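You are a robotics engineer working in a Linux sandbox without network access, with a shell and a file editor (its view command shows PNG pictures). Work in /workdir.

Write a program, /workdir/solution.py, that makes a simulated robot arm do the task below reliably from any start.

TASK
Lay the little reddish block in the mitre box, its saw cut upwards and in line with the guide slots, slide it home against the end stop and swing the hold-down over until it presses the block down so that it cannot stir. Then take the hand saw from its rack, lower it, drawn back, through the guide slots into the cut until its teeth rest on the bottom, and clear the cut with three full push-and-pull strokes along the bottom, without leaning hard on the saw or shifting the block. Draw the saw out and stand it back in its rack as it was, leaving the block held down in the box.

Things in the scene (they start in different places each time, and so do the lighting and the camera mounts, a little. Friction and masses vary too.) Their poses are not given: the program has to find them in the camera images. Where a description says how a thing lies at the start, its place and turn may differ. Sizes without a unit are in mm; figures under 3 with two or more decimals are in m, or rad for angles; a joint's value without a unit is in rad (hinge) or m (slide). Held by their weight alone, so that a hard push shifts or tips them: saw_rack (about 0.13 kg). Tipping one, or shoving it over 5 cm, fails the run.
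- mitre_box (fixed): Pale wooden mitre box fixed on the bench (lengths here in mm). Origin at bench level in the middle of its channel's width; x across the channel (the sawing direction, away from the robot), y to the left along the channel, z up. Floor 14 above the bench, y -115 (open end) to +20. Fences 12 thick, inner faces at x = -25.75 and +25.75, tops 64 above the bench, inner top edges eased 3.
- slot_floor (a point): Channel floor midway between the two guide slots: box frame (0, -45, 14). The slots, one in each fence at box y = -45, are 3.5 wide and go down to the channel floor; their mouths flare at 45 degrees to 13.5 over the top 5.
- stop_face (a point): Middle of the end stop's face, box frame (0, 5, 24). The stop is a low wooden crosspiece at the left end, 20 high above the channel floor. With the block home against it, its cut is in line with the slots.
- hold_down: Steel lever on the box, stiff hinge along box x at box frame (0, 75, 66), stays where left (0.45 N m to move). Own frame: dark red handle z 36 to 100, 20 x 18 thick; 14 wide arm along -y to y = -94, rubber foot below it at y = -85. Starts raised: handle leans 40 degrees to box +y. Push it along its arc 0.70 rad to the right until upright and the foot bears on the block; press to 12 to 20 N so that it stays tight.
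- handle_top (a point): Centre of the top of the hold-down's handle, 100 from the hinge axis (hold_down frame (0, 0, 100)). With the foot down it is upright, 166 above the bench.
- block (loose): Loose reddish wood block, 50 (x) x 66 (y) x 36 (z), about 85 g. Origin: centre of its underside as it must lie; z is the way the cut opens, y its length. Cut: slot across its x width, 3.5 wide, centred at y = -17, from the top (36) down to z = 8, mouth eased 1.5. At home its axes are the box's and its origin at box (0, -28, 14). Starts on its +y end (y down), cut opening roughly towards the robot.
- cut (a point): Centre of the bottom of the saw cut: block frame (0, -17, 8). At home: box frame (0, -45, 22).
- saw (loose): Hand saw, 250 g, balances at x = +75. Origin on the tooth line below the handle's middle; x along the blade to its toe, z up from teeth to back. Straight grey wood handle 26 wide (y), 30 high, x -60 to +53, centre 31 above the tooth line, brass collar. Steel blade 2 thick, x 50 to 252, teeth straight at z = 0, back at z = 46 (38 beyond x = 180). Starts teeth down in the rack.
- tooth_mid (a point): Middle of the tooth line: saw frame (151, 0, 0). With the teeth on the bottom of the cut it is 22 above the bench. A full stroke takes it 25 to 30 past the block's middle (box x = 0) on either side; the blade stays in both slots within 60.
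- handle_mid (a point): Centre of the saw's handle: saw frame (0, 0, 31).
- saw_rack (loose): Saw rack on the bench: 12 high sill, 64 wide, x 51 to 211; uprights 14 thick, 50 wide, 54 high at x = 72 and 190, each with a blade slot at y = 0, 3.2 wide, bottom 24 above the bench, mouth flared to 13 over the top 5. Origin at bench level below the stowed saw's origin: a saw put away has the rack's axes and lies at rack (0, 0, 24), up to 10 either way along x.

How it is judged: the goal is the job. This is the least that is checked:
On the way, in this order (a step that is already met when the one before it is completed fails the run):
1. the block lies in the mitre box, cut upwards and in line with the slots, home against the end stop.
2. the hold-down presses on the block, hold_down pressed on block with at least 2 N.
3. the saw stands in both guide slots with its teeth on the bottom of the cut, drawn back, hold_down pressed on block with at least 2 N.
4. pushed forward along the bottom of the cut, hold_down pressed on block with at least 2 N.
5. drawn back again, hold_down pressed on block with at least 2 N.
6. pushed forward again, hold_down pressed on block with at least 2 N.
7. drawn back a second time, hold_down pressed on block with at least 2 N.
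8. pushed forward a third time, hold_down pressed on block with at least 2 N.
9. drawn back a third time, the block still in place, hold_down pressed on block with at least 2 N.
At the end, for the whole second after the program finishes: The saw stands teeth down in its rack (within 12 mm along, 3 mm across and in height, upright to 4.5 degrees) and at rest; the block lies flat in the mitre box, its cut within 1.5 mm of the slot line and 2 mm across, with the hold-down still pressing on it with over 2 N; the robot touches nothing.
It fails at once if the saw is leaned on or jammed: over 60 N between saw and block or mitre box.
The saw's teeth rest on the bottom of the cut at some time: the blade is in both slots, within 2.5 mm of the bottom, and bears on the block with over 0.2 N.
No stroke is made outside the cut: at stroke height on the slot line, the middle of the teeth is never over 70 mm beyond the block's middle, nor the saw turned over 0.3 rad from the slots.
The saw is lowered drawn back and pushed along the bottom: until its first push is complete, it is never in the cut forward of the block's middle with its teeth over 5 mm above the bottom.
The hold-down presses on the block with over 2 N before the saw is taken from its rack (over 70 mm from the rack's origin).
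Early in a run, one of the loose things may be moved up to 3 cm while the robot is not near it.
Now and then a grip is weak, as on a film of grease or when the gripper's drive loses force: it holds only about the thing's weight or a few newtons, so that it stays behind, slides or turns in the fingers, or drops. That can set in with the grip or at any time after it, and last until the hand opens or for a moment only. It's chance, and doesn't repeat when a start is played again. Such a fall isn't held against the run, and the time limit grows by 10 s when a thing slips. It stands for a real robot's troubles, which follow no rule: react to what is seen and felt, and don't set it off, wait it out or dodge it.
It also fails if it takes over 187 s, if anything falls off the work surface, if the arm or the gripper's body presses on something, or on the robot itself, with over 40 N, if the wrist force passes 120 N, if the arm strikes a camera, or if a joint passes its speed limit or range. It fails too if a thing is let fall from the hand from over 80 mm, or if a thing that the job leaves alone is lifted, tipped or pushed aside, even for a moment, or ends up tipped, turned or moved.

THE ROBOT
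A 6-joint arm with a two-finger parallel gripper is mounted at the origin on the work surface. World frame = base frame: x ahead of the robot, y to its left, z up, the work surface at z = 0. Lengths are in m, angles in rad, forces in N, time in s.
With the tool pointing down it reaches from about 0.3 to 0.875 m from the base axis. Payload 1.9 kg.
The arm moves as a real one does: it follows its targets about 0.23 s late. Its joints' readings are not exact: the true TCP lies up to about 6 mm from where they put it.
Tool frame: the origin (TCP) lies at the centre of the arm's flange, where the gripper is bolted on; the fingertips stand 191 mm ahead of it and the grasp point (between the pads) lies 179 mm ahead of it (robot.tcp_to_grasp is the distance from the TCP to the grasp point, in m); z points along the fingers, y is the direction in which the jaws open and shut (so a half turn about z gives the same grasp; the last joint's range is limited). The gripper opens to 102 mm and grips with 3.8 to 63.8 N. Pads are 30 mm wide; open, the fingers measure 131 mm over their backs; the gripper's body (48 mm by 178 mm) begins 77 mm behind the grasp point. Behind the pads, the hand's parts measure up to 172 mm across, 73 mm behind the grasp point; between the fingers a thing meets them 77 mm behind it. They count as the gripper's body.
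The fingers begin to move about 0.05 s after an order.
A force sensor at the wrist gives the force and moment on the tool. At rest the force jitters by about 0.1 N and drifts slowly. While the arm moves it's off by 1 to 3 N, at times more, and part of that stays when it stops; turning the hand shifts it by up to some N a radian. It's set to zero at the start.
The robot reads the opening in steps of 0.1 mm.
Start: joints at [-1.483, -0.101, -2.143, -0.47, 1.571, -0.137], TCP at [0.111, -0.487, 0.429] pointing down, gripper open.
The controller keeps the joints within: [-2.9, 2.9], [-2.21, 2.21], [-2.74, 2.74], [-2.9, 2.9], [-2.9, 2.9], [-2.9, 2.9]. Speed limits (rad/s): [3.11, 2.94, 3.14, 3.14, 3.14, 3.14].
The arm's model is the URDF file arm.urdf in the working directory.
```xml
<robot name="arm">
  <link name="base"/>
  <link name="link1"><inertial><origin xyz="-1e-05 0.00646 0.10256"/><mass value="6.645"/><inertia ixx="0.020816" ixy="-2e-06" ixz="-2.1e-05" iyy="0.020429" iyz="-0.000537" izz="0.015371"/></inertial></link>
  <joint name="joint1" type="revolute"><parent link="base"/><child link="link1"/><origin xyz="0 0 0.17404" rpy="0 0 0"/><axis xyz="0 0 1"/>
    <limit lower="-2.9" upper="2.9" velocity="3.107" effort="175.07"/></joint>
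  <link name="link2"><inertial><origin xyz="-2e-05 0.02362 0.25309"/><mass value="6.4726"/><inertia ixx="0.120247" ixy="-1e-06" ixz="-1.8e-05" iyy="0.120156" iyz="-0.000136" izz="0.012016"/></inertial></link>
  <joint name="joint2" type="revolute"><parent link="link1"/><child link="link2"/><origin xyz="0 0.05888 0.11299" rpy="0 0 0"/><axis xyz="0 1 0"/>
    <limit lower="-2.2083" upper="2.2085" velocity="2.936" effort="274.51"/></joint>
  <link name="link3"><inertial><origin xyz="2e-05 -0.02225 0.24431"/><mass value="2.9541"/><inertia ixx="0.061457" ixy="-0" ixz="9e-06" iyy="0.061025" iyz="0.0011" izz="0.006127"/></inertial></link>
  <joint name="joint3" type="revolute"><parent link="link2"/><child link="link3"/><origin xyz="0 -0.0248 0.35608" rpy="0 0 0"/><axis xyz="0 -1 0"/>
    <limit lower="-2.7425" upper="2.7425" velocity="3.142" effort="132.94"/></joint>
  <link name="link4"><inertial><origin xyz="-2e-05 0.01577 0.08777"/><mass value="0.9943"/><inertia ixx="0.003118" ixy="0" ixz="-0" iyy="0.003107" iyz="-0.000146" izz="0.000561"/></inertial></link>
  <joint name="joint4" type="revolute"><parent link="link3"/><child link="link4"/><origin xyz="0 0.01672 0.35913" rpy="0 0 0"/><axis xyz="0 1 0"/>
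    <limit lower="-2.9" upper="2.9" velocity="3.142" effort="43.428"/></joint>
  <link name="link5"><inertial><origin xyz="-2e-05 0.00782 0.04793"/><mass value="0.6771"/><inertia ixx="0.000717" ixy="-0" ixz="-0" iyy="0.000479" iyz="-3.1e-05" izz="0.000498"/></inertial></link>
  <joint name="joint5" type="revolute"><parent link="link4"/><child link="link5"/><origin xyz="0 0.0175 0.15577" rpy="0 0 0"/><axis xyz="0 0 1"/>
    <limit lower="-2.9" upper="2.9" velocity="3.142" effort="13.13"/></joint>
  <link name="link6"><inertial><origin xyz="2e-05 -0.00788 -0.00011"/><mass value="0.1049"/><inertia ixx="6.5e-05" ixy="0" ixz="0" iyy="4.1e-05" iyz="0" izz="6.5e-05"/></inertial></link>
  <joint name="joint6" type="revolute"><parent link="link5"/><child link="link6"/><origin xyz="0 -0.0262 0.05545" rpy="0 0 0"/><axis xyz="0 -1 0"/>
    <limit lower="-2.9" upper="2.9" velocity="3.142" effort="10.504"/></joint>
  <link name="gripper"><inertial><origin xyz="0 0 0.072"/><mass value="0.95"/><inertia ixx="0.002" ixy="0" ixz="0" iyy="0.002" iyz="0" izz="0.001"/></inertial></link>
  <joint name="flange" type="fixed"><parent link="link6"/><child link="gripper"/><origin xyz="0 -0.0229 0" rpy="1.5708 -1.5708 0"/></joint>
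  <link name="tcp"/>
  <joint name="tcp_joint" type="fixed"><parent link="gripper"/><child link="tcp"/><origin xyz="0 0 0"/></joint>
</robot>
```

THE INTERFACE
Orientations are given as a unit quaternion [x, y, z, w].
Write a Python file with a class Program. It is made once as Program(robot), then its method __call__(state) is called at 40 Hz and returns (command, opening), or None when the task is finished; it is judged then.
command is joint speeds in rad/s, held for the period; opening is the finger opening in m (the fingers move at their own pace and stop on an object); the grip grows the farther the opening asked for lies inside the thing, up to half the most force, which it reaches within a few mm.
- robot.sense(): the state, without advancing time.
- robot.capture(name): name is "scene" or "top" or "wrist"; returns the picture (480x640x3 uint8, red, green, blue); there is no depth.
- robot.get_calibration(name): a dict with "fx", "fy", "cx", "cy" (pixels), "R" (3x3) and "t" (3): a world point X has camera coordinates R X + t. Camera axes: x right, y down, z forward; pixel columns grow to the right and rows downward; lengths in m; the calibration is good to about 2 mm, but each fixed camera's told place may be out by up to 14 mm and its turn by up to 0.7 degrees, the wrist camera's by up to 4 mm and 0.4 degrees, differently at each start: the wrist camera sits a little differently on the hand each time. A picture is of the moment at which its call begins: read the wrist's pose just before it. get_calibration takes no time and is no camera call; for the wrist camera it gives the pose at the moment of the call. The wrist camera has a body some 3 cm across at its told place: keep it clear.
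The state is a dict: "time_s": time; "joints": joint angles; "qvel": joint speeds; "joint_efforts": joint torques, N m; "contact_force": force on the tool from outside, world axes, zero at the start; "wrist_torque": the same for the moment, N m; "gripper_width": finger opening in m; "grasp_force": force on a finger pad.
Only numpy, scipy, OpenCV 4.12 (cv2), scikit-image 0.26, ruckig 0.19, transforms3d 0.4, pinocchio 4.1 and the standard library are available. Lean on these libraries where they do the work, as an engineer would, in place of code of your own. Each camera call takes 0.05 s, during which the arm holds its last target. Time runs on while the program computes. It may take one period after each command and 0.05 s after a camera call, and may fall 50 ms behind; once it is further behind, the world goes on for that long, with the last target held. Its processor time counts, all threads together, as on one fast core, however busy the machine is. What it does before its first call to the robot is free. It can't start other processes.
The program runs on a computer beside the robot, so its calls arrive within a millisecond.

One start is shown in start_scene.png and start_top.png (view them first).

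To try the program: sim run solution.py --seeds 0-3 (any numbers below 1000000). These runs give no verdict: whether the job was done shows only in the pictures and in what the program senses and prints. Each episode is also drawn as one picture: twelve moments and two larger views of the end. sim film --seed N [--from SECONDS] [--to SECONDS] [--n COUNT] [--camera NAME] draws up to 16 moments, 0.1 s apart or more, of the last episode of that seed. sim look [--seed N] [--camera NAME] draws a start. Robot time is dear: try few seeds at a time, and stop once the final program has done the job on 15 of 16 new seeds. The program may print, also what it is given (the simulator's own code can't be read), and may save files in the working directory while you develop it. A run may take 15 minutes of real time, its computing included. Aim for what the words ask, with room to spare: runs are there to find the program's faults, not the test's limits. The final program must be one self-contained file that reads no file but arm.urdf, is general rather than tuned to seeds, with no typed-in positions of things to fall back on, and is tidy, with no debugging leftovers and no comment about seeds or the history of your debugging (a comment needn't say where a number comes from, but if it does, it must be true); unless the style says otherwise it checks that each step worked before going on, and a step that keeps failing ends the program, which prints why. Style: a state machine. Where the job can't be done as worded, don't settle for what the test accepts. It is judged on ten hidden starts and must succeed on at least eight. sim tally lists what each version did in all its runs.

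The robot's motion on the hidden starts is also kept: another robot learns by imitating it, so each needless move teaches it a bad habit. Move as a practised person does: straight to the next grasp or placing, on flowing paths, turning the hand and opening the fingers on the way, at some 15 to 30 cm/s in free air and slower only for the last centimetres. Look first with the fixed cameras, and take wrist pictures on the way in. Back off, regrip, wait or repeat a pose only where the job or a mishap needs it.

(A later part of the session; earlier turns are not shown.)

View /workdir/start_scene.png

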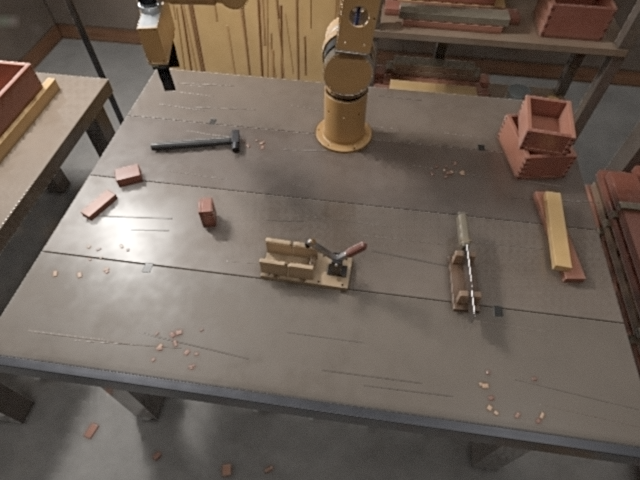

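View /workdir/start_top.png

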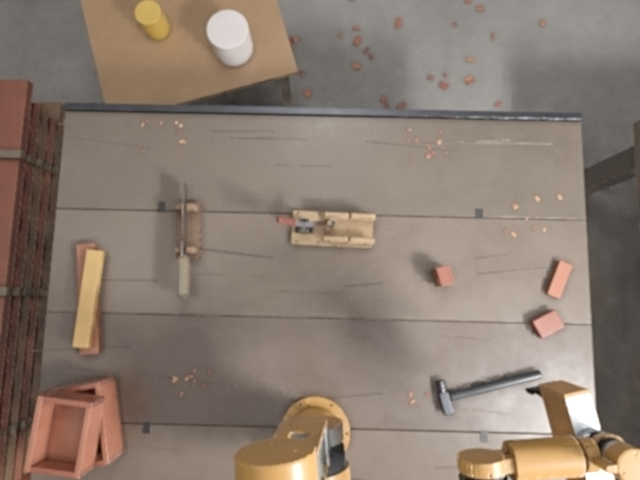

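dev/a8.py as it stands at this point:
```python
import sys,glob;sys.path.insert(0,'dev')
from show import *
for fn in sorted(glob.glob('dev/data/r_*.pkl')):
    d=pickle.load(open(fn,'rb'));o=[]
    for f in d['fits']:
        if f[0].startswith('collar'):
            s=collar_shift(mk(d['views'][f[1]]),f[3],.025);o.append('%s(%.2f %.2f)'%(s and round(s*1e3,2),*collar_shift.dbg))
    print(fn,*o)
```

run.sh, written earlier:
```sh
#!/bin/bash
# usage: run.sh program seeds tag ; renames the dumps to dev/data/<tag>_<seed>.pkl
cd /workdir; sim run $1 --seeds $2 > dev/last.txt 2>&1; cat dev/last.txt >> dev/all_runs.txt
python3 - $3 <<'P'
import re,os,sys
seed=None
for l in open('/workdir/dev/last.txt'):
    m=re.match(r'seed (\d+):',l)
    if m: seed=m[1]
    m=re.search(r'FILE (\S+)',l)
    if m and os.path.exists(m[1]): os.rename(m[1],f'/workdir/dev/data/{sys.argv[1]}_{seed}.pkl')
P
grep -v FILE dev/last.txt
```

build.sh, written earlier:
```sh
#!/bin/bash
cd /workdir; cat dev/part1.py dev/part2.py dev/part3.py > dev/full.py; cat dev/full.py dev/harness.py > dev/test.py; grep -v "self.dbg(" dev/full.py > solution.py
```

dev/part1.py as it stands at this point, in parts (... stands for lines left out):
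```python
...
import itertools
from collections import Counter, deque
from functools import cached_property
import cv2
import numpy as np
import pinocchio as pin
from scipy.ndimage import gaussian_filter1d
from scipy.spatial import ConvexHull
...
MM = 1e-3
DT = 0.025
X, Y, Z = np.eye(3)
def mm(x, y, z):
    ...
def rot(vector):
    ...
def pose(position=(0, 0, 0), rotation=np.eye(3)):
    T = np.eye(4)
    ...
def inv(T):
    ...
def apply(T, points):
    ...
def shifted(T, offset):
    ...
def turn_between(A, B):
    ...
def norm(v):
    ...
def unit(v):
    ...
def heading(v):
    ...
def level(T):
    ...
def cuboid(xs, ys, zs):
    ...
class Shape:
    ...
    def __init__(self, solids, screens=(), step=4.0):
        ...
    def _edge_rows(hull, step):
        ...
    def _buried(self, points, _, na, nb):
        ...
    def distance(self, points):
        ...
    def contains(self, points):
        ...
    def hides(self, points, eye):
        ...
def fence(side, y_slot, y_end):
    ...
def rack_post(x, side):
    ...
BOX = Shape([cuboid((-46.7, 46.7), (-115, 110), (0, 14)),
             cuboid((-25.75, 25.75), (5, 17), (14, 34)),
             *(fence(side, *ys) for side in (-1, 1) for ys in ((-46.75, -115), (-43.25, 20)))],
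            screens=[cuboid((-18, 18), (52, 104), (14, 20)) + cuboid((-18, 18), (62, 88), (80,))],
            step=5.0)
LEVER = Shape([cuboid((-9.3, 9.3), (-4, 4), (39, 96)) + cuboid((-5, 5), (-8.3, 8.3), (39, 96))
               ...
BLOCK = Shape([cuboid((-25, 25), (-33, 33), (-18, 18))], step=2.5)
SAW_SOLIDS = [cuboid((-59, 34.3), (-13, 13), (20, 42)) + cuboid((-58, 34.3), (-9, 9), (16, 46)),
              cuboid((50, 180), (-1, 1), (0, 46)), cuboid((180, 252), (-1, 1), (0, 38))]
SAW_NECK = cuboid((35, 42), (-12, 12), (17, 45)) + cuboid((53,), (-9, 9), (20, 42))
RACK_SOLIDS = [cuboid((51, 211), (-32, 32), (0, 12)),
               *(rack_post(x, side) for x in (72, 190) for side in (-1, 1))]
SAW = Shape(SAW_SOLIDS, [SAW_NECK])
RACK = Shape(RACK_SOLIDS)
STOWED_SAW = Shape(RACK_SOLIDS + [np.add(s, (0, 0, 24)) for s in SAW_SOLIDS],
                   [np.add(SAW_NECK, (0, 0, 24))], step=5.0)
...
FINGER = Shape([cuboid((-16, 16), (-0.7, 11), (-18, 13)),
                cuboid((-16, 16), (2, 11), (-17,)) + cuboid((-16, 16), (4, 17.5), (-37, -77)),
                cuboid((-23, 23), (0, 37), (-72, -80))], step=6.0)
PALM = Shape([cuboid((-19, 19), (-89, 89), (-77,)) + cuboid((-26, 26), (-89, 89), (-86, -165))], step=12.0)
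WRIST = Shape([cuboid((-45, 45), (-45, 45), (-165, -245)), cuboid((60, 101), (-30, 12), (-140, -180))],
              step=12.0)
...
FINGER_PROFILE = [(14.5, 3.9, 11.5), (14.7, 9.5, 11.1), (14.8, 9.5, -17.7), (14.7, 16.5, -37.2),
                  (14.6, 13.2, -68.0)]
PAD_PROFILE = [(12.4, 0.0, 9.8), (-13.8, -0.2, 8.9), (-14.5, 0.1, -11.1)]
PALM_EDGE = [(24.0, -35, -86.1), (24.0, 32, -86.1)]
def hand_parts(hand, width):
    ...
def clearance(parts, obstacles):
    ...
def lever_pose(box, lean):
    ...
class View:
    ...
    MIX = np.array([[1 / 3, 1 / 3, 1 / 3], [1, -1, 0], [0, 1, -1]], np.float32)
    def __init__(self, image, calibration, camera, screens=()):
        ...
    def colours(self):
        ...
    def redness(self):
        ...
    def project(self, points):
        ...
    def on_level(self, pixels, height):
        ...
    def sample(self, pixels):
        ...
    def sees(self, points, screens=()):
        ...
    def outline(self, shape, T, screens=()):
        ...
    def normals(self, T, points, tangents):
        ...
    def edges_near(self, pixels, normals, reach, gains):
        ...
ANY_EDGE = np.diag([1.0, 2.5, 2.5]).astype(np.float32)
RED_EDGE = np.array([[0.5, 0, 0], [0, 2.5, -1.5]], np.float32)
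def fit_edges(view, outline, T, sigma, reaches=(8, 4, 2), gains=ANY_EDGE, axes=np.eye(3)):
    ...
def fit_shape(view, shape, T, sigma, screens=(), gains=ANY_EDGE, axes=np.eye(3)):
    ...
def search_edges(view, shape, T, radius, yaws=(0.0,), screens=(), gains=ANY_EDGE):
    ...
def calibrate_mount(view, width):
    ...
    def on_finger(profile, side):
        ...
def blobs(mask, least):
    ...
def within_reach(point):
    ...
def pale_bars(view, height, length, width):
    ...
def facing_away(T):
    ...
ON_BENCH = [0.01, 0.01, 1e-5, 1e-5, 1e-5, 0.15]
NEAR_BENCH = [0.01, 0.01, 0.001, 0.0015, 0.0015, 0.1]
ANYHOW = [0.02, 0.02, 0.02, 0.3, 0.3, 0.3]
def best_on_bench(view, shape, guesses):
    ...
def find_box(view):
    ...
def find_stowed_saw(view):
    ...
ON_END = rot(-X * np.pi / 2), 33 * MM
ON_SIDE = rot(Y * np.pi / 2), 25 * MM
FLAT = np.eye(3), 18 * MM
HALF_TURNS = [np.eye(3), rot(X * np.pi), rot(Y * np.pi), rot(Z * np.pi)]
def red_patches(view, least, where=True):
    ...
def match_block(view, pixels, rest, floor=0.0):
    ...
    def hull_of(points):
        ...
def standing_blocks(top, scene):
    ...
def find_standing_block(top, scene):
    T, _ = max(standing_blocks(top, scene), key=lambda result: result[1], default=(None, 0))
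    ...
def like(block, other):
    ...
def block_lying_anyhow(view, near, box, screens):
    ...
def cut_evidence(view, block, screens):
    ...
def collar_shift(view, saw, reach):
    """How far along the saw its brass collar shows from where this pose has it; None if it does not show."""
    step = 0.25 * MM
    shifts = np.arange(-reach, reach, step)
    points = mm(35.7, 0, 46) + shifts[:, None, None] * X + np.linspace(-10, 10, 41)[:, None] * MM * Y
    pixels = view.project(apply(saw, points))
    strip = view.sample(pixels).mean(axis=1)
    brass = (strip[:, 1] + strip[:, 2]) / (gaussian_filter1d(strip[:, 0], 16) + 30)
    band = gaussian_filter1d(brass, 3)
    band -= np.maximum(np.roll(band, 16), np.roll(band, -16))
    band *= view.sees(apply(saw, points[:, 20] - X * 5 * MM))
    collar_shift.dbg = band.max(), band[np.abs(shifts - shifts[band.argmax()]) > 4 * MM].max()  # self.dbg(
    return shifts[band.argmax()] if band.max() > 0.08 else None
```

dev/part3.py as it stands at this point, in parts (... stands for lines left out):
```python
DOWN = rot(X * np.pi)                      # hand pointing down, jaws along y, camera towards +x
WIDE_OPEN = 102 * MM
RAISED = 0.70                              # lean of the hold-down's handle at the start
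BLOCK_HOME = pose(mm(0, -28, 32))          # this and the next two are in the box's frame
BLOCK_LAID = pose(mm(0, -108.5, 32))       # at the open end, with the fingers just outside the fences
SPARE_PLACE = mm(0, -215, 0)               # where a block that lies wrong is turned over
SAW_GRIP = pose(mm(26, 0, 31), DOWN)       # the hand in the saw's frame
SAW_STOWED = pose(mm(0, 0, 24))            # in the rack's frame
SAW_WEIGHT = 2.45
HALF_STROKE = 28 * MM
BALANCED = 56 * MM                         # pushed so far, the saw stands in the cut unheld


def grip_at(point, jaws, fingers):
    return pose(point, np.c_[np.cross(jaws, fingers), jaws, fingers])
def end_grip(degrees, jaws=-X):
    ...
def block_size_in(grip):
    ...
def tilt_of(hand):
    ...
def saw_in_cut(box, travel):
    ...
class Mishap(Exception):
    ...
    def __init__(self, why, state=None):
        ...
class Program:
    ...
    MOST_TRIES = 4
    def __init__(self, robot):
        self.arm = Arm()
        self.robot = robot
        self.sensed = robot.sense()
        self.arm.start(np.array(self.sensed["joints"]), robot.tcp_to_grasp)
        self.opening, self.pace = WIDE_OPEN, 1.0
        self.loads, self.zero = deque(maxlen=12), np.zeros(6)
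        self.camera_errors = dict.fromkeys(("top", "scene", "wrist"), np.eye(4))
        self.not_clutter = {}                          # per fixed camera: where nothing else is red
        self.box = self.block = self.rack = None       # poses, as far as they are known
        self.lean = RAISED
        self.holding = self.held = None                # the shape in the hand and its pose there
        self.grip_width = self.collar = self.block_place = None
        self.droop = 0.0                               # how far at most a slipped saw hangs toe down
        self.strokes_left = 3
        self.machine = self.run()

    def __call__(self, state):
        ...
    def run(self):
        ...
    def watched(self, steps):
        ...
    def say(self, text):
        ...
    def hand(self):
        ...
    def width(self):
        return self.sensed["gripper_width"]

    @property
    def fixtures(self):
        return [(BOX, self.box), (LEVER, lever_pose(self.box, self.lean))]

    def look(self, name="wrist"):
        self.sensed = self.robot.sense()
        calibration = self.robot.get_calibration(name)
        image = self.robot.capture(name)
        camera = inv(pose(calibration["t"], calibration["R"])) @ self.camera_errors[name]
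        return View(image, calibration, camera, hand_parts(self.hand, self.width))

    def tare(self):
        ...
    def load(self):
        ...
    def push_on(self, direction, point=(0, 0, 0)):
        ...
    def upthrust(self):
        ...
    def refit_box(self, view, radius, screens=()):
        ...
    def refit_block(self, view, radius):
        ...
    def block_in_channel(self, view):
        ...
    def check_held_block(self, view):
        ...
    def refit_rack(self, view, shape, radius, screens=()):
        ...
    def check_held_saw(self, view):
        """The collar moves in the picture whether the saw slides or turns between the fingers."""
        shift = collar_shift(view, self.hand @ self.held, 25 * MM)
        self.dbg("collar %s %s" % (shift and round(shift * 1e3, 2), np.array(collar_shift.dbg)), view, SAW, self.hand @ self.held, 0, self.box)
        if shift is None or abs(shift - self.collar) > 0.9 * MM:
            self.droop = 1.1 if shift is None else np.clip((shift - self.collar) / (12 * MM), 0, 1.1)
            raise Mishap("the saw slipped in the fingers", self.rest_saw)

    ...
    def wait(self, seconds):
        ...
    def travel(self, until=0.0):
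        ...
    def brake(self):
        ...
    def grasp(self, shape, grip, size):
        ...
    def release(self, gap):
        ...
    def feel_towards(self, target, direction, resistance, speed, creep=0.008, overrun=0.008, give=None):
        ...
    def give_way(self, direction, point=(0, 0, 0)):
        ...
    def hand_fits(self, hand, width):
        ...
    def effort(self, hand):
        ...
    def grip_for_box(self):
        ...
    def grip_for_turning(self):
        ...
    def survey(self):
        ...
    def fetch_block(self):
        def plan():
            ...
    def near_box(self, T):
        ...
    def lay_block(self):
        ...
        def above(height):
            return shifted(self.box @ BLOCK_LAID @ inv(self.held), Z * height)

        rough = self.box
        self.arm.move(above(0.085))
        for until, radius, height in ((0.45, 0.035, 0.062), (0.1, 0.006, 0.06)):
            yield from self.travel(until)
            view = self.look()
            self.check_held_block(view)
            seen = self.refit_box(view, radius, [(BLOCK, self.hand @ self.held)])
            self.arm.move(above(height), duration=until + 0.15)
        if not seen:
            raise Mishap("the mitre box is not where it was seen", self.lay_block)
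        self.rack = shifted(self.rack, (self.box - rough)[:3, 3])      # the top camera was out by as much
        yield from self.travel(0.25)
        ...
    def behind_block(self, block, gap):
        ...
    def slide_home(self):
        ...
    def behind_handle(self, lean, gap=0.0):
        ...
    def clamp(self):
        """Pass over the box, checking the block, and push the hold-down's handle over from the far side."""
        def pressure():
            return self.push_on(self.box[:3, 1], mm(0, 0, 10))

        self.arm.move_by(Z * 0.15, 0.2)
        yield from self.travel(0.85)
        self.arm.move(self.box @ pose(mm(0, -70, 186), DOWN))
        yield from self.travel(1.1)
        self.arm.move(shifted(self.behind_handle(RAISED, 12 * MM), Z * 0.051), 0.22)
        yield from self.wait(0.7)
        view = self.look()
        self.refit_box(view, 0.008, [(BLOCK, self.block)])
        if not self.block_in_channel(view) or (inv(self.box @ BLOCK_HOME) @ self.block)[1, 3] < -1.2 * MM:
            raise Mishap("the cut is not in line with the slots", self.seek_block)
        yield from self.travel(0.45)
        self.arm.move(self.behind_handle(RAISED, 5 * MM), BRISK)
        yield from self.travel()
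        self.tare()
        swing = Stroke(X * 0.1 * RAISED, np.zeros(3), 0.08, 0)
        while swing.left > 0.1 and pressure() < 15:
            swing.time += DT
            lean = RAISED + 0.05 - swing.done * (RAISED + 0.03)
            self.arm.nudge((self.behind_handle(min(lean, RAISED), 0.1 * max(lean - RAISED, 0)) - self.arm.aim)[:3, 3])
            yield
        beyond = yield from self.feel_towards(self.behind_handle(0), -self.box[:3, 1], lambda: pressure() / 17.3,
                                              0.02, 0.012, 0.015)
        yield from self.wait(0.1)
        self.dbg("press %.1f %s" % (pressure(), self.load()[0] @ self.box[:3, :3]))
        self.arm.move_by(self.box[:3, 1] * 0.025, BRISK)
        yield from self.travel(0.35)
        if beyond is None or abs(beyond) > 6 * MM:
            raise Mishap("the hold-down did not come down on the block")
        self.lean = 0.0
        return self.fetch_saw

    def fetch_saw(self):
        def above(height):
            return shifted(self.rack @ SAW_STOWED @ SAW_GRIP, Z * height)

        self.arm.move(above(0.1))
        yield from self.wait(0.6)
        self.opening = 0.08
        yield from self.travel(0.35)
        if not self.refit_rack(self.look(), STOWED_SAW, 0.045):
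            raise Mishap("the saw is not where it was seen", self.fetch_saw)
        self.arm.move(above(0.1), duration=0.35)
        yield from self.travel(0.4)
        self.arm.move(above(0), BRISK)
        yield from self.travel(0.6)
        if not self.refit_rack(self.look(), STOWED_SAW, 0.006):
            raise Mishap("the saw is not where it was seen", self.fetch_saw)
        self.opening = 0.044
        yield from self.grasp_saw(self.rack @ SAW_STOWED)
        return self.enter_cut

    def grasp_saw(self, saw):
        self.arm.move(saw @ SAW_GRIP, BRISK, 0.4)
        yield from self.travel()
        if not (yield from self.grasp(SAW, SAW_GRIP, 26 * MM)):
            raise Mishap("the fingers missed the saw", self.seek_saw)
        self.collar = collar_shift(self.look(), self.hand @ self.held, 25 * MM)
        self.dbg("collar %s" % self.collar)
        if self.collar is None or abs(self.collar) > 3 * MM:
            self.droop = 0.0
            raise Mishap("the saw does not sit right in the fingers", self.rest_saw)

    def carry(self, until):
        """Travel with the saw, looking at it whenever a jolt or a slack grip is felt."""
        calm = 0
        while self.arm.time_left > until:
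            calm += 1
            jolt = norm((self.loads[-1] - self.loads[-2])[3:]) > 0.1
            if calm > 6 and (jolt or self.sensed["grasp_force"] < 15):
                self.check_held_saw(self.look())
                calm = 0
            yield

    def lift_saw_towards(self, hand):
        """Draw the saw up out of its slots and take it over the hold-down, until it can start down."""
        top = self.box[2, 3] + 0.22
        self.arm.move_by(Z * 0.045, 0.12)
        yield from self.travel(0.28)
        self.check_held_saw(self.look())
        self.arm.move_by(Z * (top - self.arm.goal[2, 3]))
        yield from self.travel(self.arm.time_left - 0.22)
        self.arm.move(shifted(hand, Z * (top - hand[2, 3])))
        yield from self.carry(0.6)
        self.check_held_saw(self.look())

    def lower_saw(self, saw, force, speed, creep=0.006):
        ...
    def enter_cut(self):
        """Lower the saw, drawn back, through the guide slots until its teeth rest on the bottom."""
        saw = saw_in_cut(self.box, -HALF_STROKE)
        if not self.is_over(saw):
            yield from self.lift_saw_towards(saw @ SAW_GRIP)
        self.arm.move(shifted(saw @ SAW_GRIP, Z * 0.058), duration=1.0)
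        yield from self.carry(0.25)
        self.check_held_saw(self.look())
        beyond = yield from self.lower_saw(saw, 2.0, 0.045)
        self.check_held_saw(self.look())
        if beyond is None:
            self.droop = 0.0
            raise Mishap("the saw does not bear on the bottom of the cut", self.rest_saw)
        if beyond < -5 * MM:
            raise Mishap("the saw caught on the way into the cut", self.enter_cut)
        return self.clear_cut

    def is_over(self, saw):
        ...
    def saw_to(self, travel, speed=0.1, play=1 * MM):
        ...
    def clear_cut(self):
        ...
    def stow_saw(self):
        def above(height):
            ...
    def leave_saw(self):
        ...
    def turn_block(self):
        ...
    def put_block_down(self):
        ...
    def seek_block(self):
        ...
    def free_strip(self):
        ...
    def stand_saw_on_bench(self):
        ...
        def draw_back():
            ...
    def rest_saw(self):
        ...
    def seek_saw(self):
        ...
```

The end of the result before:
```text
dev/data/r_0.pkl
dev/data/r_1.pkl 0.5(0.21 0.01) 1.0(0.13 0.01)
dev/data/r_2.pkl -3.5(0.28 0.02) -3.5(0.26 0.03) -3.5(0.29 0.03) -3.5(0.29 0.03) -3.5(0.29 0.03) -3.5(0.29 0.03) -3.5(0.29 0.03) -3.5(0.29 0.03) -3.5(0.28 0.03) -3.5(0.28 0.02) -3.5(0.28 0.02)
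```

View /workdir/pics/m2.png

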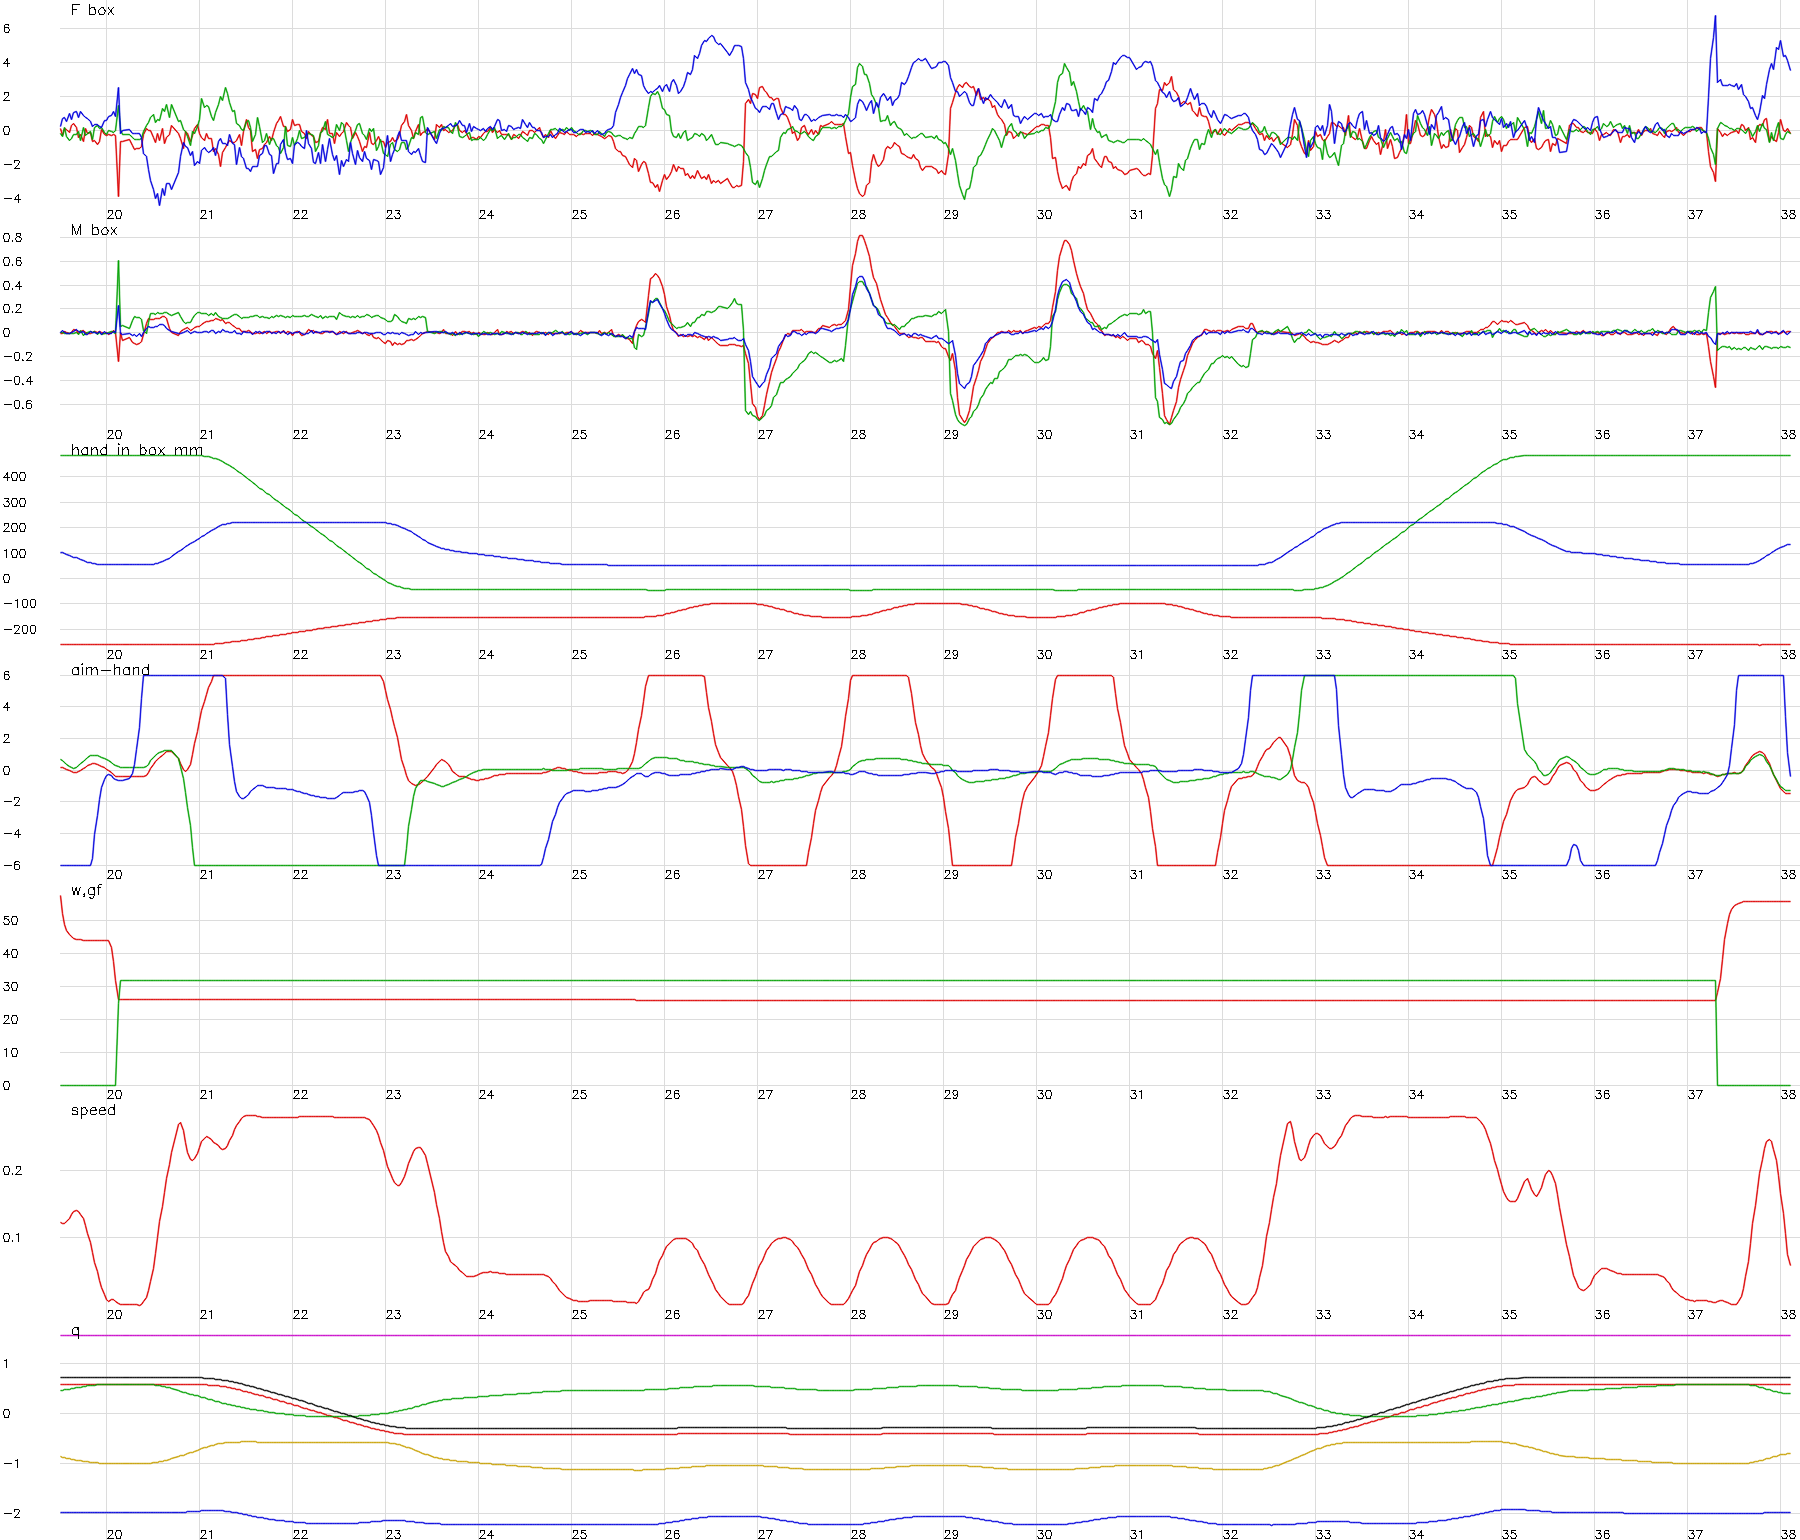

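```bash
cd /workdir; python3 - <<'E'
s=open('dev/part1.py').read()
a=s.index("    brass = (strip[:, 1]")
s=s[:a]+'''    strip = gaussian_filter1d(strip / (gaussian_filter1d(strip[:, :1], 16, axis=0) + 30), 3, axis=0)
    light, brass = strip[:, 0], strip[:, 1] + strip[:, 2]
    band = brass - np.maximum(np.roll(brass, 16), np.roll(brass, -16))
    band *= view.sees(apply(saw, points[:, 20] - X * 5 * MM))
    collar_shift.dbg = band.max(), band[np.abs(shifts - shifts[band.argmax()]) > 4 * MM].max()  # self.dbg(
    if band.max() < 0.06:
        return None
    close = np.abs(shifts - shifts[band.argmax()]) < 1.5 * MM
    return shifts[close][np.argmax((brass + 0.3 * light)[close])]      # glare may whiten its top
'''
open('dev/part1.py','w').write(s)
s=open('dev/part3.py').read()
s=s.replace("self.rack @ SAW_STOWED","self.saw_home").replace("SAW_STOWED = pose(mm(0, 0, 24))            # in the rack's frame\n","")
s=s.replace('''    def look(self''','''    @property
    def saw_home(self):
        return self.rack @ pose(mm(0, 0, 24) + X * self.saw_offset)

    def look(self''')
s=s.replace('''        self.lean = RAISED
''','''        self.lean = RAISED
        self.saw_offset = 0.0                          # where along its rack the saw stood
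''')
s=s.replace('''        if not self.refit_rack(self.look(), STOWED_SAW, 0.006):
            raise Mishap("the saw is not where it was seen", self.fetch_saw)
''','''        view = self.look()
        seen = self.refit_rack(view, RACK, 0.006, [(SAW, self.saw_home)])
        shift = collar_shift(view, self.saw_home, 20 * MM)
        self.dbg("offset %s" % shift)
        if not seen or shift is None:
            raise Mishap("the saw is not where it was seen", self.fetch_saw)
        self.saw_offset += shift
''')
s=s.replace("> 0.9 * MM:","> 1.1 * MM:")
s=s.replace('''        if beyond is None:
            self.droop = 0.0
            raise Mishap("the saw does not bear on the bottom of the cut", self.rest_saw)
        if beyond < -5 * MM:
            raise Mishap("the saw caught on the way into the cut", self.enter_cut)
''','''        if beyond is not None and beyond < -20 * MM:
            raise Mishap("the saw caught on the way into the cut", self.enter_cut)
        if beyond is None or beyond < -4 * MM:
            raise Mishap("the saw does not lie level on the bottom of the cut", self.rest_saw)
''')
s=s.replace('''            self.check_held_saw(self.look())
            raise Mishap("the saw caught on the way into the rack", self.stow_saw)
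''','''            raise Mishap("the saw caught on the way into the rack", self.stow_saw if beyond < -20 * MM else self.rest_saw)
''')
s=s.replace('''            self.droop = 0.0
            raise Mishap("the saw does not sit''','''            raise Mishap("the saw does not sit''').replace('''        self.collar = collar_shift(self.look(), self.hand @ self.held, 25 * MM)
''','''        self.collar, self.droop = collar_shift(self.look(), self.hand @ self.held, 25 * MM), 0.0
''')
open('dev/part3.py','w').write(s)
E
python3 dev/a8.py; dev/build.sh; dev/run.sh dev/test.py 3-7 r | grep -v "collar.* 0.00 \["; python3 dev/a8.py
```

```text
dev/data/r_0.pkl
dev/data/r_1.pkl 0.25(0.21 0.01) 0.25(0.13 0.01)
dev/data/r_2.pkl -3.5(0.28 0.02) -3.5(0.26 0.03) -3.5(0.29 0.03) -3.5(0.29 0.03) -3.5(0.29 0.03) -3.5(0.29 0.03) -3.5(0.29 0.03) -3.5(0.29 0.03) -3.5(0.28 0.03) -3.5(0.28 0.02) -3.5(0.28 0.02)
seed 3: ran (38.58 s)
  peaks (forces smoothed over 0.04 s; joint_speed as a share of its limit): {'wrist_N': 17.28, 'joint_speed': 0.48}
  printed:
      0.00 s  survey
           0.17 mount 0.87 [-1.305 -1.079  1.164]
      0.17 s  fetch_block
           1.82 block      0.87 [ 596.9 -369.9   32.9] [-66.9  -72.87  72.85]
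           2.27 block      0.83 [ 596.8 -370.3   33.2] [-67.08 -72.59  72.57]
      3.67 s  lay_block
           5.47 held       0.86 [0.  1.3 0.2] [ 0.07 -0.    0.  ]
           5.47 box        0.70 [707.2 -18.8   0.1] [-0.05 -0.    1.05]
           6.03 held       0.91 [-0.1  1.8  0.2] [ 0.17 -0.   -0.01]
           6.03 box        0.67 [707.  -19.2   0.2] [-0.05 -0.02  1.15]
           7.80 beyond 0.5
      7.95 s  slide_home
           8.78 chan 1.26  0.91 [   0.1 -107.4   32. ] [-0.    0.   -0.02]
          10.70 beyond 0.4
     10.80 s  clamp
          12.70 box        0.74 [706.5 -20.1  -0.4] [0.   0.06 1.33]
          12.70 chan 2.10  0.85 [  0.9 -27.4  32. ] [0.   0.   0.07]
          16.10 beyond -1.8
          16.20 press 18.4 [ 0.136 17.085  0.588]
     16.38 s  fetch_saw
          17.57 rack       0.69 [426.2 174.4   0.3] [-0.05 -0.01 -6.37]
          18.15 rack       0.79 [426.1 173.7  -0.3] [ 0.    0.01 -6.17]
          18.15 offset 0.00300000000000002
          19.00 collar 2.0816681711721685e-17
     19.00 s  enter_cut
          22.30 beyond -36.5
     22.30 s  the saw caught on the way into the cut
     22.30 s  enter_cut
          25.38 beyond 0.8
     25.38 s  clear_cut
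     31.98 s  stow_saw
          34.27 rack       0.81 [426.2 173.3  -0.3] [-0.01  0.   -6.16]
          34.73 rack       0.82 [426.  173.5  -0.7] [-0.    0.01 -6.13]
          36.38 beyond -0.5
     36.38 s  leave_saw
          37.23 rack       0.80 [425.9 173.7  -1. ] [-0.    0.01 -6.28]
          37.23 stowed 0.0007500000000000215 0.71 [ 3.8  0.9 23.2] [-0.   -0.    0.21]
     37.23 s  job done
seed 4: ran (29.72 s, 1.37 s of it while the program computed)
  peaks (forces smoothed over 0.04 s; joint_speed as a share of its limit): {'wrist_N': 7.08, 'joint_speed': 0.51}
  printed:
      0.00 s  survey
           0.17 mount 0.89 [-0.529  0.579 -3.398]
      0.17 s  fetch_block
           1.90 block      0.77 [ 571.3 -249.    32.9] [-82.62 -42.28  42.25]
           2.35 block      0.60 [ 571.3 -249.2   32.8] [-82.66 -42.17  42.14]
      3.75 s  lay_block
           5.33 held       0.82 [0.  0.1 0.2] [-0.09  0.01  0.  ]
           5.33 box        0.68 [647.2 -10.4   0.5] [-0.04 -0.01 -7.53]
           5.88 held       0.86 [-0.1  0.9  0.2] [ 0.09  0.01 -0.  ]
           5.88 box        0.65 [647.  -10.7   0.5] [-0.05 -0.02 -7.48]
           7.67 beyond 0.8
      7.83 s  slide_home
           8.65 chan 0.00  0.88 [   0.2 -107.7   32. ] [ 0.   -0.    0.11]
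      8.65 s  the block does not lie cut up in the channel
      8.90 s  seek_block
          12.32 box        0.61 [646.7 -10.4   1.3] [ 0.    0.02 -7.35]
          12.32 found [ 1.26   0.     0.    -0.486] 0.00 [  -0.  -107.8   31.9] [-0.    0.    0.43]
     14.43 s  slide_home
          15.15 chan 0.00  0.89 [   0.2 -108.4   32. ] [-0.   -0.    0.04]
     15.15 s  the block does not lie cut up in the channel
     15.40 s  seek_block
          18.82 box        0.61 [646.7 -10.5   1.7] [ 0.01  0.02 -7.36]
          18.82 found [ 1.26   0.     0.    -0.499] 0.00 [  -0.  -107.7   31.7] [ 0.   -0.    0.42]
     20.93 s  slide_home
          21.65 chan 0.00  0.89 [   0.1 -108.6   32. ] [-0.   -0.    0.03]
     21.65 s  the block does not lie cut up in the channel
     21.90 s  seek_block
          25.32 box        0.64 [646.7 -10.5   1.8] [ 0.01  0.02 -7.36]
          25.32 found [ 1.26   0.     0.    -0.474] 0.00 [  -0.  -107.7   31.6] [0.   0.   0.41]
     27.44 s  slide_home
          28.17 chan 0.00  0.88 [   0.1 -108.8   32. ] [-0.   -0.    0.04]
     28.17 s  the block does not lie cut up in the channel
     28.42 s  giving up in slide_home: the block does not lie cut up in the channel
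seed 5: ran (34.11 s, 1.23 s of it while the program computed)
  peaks (forces smoothed over 0.04 s; joint_speed as a share of its limit): {'wrist_N': 8.02, 'joint_speed': 0.47}
  printed:
      0.00 s  survey
           0.17 mount 0.82 [-1.31   1.818 -1.297]
      0.17 s  fetch_block
           1.78 block      0.58 [ 409.8 -193.7   33. ] [-73.69 -61.93  61.92]
           2.23 block      0.87 [ 409.5 -194.9   33.3] [-73.63 -62.02  62.  ]
      3.63 s  turn_block
           4.93 held       0.86 [-0.1 -0.3 -0. ] [ 0.    0.02 -0.52]
           6.51 beyond -1.2
      7.06 s  fetch_block
           8.18 block      0.90 [ 655.8 -281.5   33.4] [-71.43 -65.82  65.82]
           8.63 block      0.91 [ 655.5 -281.6   33.6] [-71.44 -65.81  65.81]
     10.03 s  lay_block
          11.81 held       0.87 [0.  0.6 0.2] [ 0.06  0.   -0.  ]
          11.81 box        0.69 [675.7 -70.8   0.8] [-0.03 -0.01 -4.14]
          12.36 held       0.88 [-0.   1.5  0.1] [ 0.27  0.   -0.  ]
          12.36 box        0.63 [675.4 -71.1   0.7] [-0.06 -0.   -4.09]
          14.16 beyond 0.7
     14.31 s  slide_home
          15.13 chan 0.00  0.89 [   0.4 -108.1   31.9] [ 0.   -0.    0.04]
     15.13 s  the block does not lie cut up in the channel
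     15.38 s  seek_block
          18.71 box        0.68 [675.1 -71.    1.9] [-0.   -0.01 -4.04]
          18.71 found [ 0.     0.201 -0.507  0.   ] 0.00 [  -1.1 -103.3   47.5] [90.    0.19  0.19]
     18.71 s  fetch_block
          19.49 block      0.71 [ 666.8 -174.1   50.2] [89.94 -3.07 -3.06]
          19.94 block      0.37 [ 668.  -172.1   50.5] [89.96 -1.37 -1.36]
     19.94 s  the block is not where it was seen
     20.19 s  seek_block
     23.09 s  the block is not to be seen
     23.09 s  seek_block
          25.34 box        0.70 [675.1 -71.    2.1] [ 0.    0.   -4.02]
          25.34 found [-0.524  0.     0.     1.26 ] 0.00 [   1.8 -108.3   34.5] [ 2.01 -3.79 -0.61]
     25.34 s  fetch_block
          26.76 block      0.65 [ 668.3 -179.5   36.6] [ 1.86 -3.86 -5.05]
          27.21 block      0.60 [ 669.4 -179.6   35.3] [ 1.87 -3.86 -4.87]
     28.76 s  lay_block
          28.76 held       0.59 [-0.1  0.1 -0.4] [ 0.42 -0.   -0.01]
          28.76 box        0.00 [675.1 -71.    2.1] [ 0.   -0.   -4.02]
          29.31 held       0.59 [-0.1  0.1 -0.7] [ 0.06 -0.   -0.01]
          29.31 box        0.61 [676.  -71.1   2. ] [ 0.    0.   -3.91]
          29.63 beyond -56.7
     30.11 s  the block caught on the way down
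     30.11 s  lay_block
          30.11 held       0.58 [-0.1  0.3 -0.8] [ 0.36 -0.   -0.  ]
          30.11 box        0.71 [675.7 -71.    2. ] [ 0.    0.   -3.99]
          30.66 held       0.58 [-0.1  0.2 -0.8] [ 0.33 -0.   -0.  ]
          30.66 box        0.67 [675.6 -71.    1.9] [ 0.   -0.   -3.94]
          30.98 beyond -57.3
     31.46 s  the block caught on the way down
     31.46 s  lay_block
          31.46 held       0.64 [-0.1  0.1 -0.4] [ 0.35 -0.   -0.  ]
          31.46 box        0.74 [675.9 -71.    1.9] [-0.    0.   -3.89]
          32.01 held       0.58 [-0.1  0.2 -0.8] [ 0.34 -0.   -0.  ]
          32.01 box        0.68 [675.6 -71.    1.8] [ 0.   -0.   -3.93]
          32.33 beyond -57.3
     32.81 s  the block caught on the way down
     32.81 s  giving up in lay_block: the block caught on the way down
seed 6: ran (36.8 s)
  peaks (forces smoothed over 0.04 s; joint_speed as a share of its limit): {'wrist_N': 18.0, 'joint_speed': 0.53}
  printed:
      0.00 s  survey
           0.17 mount 0.88 [-2.374 -1.631  2.265]
      0.17 s  fetch_block
           1.02 block      0.76 [ 329.2 -359.4   32.8] [-75.21 -59.1   59.09]
           1.48 block      0.89 [ 329.8 -359.4   31.6] [-75.25 -59.11  59.03]
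      2.88 s  lay_block
           4.55 held       0.90 [ 0.  -0.2  0.6] [-0.34  0.01  0.  ]
           4.55 box        0.63 [597.4 -72.3   0.8] [-0.06  0.   -2.28]
           5.10 held       0.89 [ 0.  -1.2  0.7] [-0.4   0.01  0.  ]
           5.10 box        0.54 [597.5 -72.8   0.6] [-0.06 -0.02 -2.27]
           7.05 beyond 1.7
      7.20 s  slide_home
           8.03 chan 0.99  0.88 [   0.1 -109.7   31.9] [0.   0.   0.03]
          10.03 beyond 1.0
     10.12 s  clamp
          12.03 box        0.73 [598.1 -73.    0.7] [-0.01 -0.01 -2.44]
          12.03 chan 2.10  0.84 [  0.5 -27.6  32. ] [0.   0.   0.01]
          15.32 beyond -1.7
          15.43 press 18.7 [-2.916 18.213  3.122]
     15.57 s  fetch_saw
          16.52 rack       0.64 [522.3 239.7  -0.4] [ 0.04  0.01 -3.38]
          17.10 rack       0.74 [522.4 240.2  -1.3] [-0.    0.   -3.51]
          17.10 offset 0.001750000000000019
          17.95 collar -0.0002499999999999794
     17.95 s  enter_cut
          23.23 beyond 2.0
     23.23 s  clear_cut
     29.82 s  stow_saw
          32.52 rack       0.79 [522.3 239.8  -1.6] [-0.    0.   -3.47]
          32.98 rack       0.77 [522.1 240.   -1.7] [-0.   -0.01 -3.42]
          34.60 beyond -0.7
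     34.60 s  leave_saw
          35.45 rack       0.73 [522.1 240.1  -2.3] [-0.   -0.   -3.58]
          35.45 stowed 0.00025000000000002104 0.66 [ 2.  -0.7 23.9] [ 0.02 -0.    0.01]
     35.45 s  job done
seed 7: ran (35.33 s, 2.1 s of it while the program computed)
  peaks (forces smoothed over 0.04 s; joint_speed as a share of its limit): {'wrist_N': 11.89, 'joint_speed': 0.72}
  printed:
      0.00 s  survey
           0.17 mount 0.90 [ 0.848 -0.922  0.294]
      0.17 s  fetch_block
           1.27 block      0.83 [ 363.9 -284.5   33.1] [-83.49 -39.73  39.73]
           1.73 block      0.87 [ 365.6 -282.4   33.7] [-83.53 -39.62  39.62]
      3.12 s  lay_block
           4.65 held       0.87 [0.  0.7 0. ] [0.06 0.02 0.  ]
           4.65 box        0.61 [523.8  38.4   0.5] [-0.03 -0.02 -5.01]
           5.20 held       0.84 [-0.   1.3  0.1] [ 0.16  0.02 -0.  ]
           5.20 box        0.64 [523.7  38.2   0.4] [-0.04 -0.03 -4.97]
           6.92 beyond 0.3
      7.08 s  slide_home
           7.90 chan 0.00  0.88 [   0.2 -107.2   32. ] [ 0.   -0.    0.12]
      7.90 s  the block does not lie cut up in the channel
      8.15 s  seek_block
          11.60 box        0.59 [523.7  37.9   0.9] [-0.01 -0.04 -5.04]
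          11.60 found [ 1.26   0.     0.    -0.489] 0.00 [  -0.1 -107.    32.1] [-0.   -0.    0.99]
     13.69 s  slide_home
          14.42 chan 0.00  0.87 [   0.4 -106.9   32. ] [-0.   -0.    0.09]
     14.42 s  the block does not lie cut up in the channel
     14.67 s  seek_block
          18.12 box        0.59 [523.7  37.8   1.1] [-0.   -0.04 -5.04]
          18.12 found [ 1.26   0.     0.    -0.459] 0.00 [  -0.  -106.9   32.1] [-0.   -0.    0.94]
     20.24 s  slide_home
          20.97 chan 0.00  0.86 [   0.4 -107.    32. ] [-0.   -0.    0.09]
     20.97 s  the block does not lie cut up in the channel
     21.22 s  seek_block
          24.67 box        0.60 [523.6  37.8   1.3] [ 0.   -0.03 -5.02]
          24.67 found [-0.51   0.     0.     1.149] 0.00 [  -1.1 -107.2   44.9] [20.04  4.79  0.92]
     24.67 s  fetch_block
          25.31 block      0.76 [513.2 -68.7  45.6] [20.22  3.93 -3.71]
          25.76 block      0.63 [514.  -68.4  44.4] [20.2   3.94 -3.63]
     27.06 s  the fingers missed the block
     27.06 s  seek_block
          29.36 box        0.66 [523.7  37.7   0.9] [-0.01 -0.04 -5.04]
          29.36 found [-0.343  0.     0.    -0.454] 0.00 [  0.2 -96.7  40.8] [-158.33   -1.87    2.49]
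          31.00 box        0.73 [524.2  37.2   0.7] [-0.01  0.   -5.1 ]
          31.00 found [ 0.777  0.     0.    -0.991] 0.00 [  0.1 -97.2  32. ] [-0.    0.    1.63]
     33.05 s  slide_home
          33.77 chan 0.00  0.87 [  0.5 -96.3  32. ] [-0.   -0.    0.09]
     33.77 s  the block does not lie cut up in the channel
     34.02 s  giving up in slide_home: the block does not lie cut up in the channel
seed 3 drawn, picture: /workdir/pics/film_35_3.png
seed 4 drawn, picture: /workdir/pics/film_35_4.png
seed 5 drawn, picture: /workdir/pics/film_35_5.png
seed 6 drawn, picture: /workdir/pics/film_35_6.png
seed 7 drawn, picture: /workdir/pics/film_35_7.png
5 run
dev/data/r_0.pkl
dev/data/r_1.pkl 0.25(0.21 0.01) 0.25(0.13 0.01)
dev/data/r_2.pkl -3.5(0.28 0.02) -3.5(0.26 0.03) -3.5(0.29 0.03) -3.5(0.29 0.03) -3.5(0.29 0.03) -3.5(0.29 0.03) -3.5(0.29 0.03) -3.5(0.29 0.03) -3.5(0.28 0.03) -3.5(0.28 0.02) -3.5(0.28 0.02)
dev/data/r_3.pkl 0.0(0.18 0.01) 0.0(0.18 0.03) 0.0(0.20 0.06) 0.0(0.21 0.06) 0.0(0.21 0.06) 0.0(0.21 0.06) 0.0(0.20 0.06) -0.25(0.22 0.05) -0.25(0.22 0.06) 0.0(0.22 0.06) -0.25(0.22 0.06) -0.25(0.22 0.06) -0.25(0.22 0.06) -0.25(0.22 0.05) 0.0(0.21 0.06) -0.25(0.17 0.03) 0.0(0.17 0.01) 0.0(0.16 0.01)
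dev/data/r_4.pkl
dev/data/r_5.pkl
dev/data/r_6.pkl -0.25(0.22 0.01) -0.25(0.20 0.01) 0.0(0.19 0.01) -0.25(0.19 0.00) -0.25(0.19 0.01) -0.25(0.19 0.00) -0.25(0.19 0.01) -0.25(0.19 0.00) -0.25(0.19 0.01) -0.25(0.19 0.00) -0.25(0.20 0.00) -0.5(0.23 0.01) -0.5(0.24 0.01) -0.5(0.23 0.01)
dev/data/r_7.pkl
```

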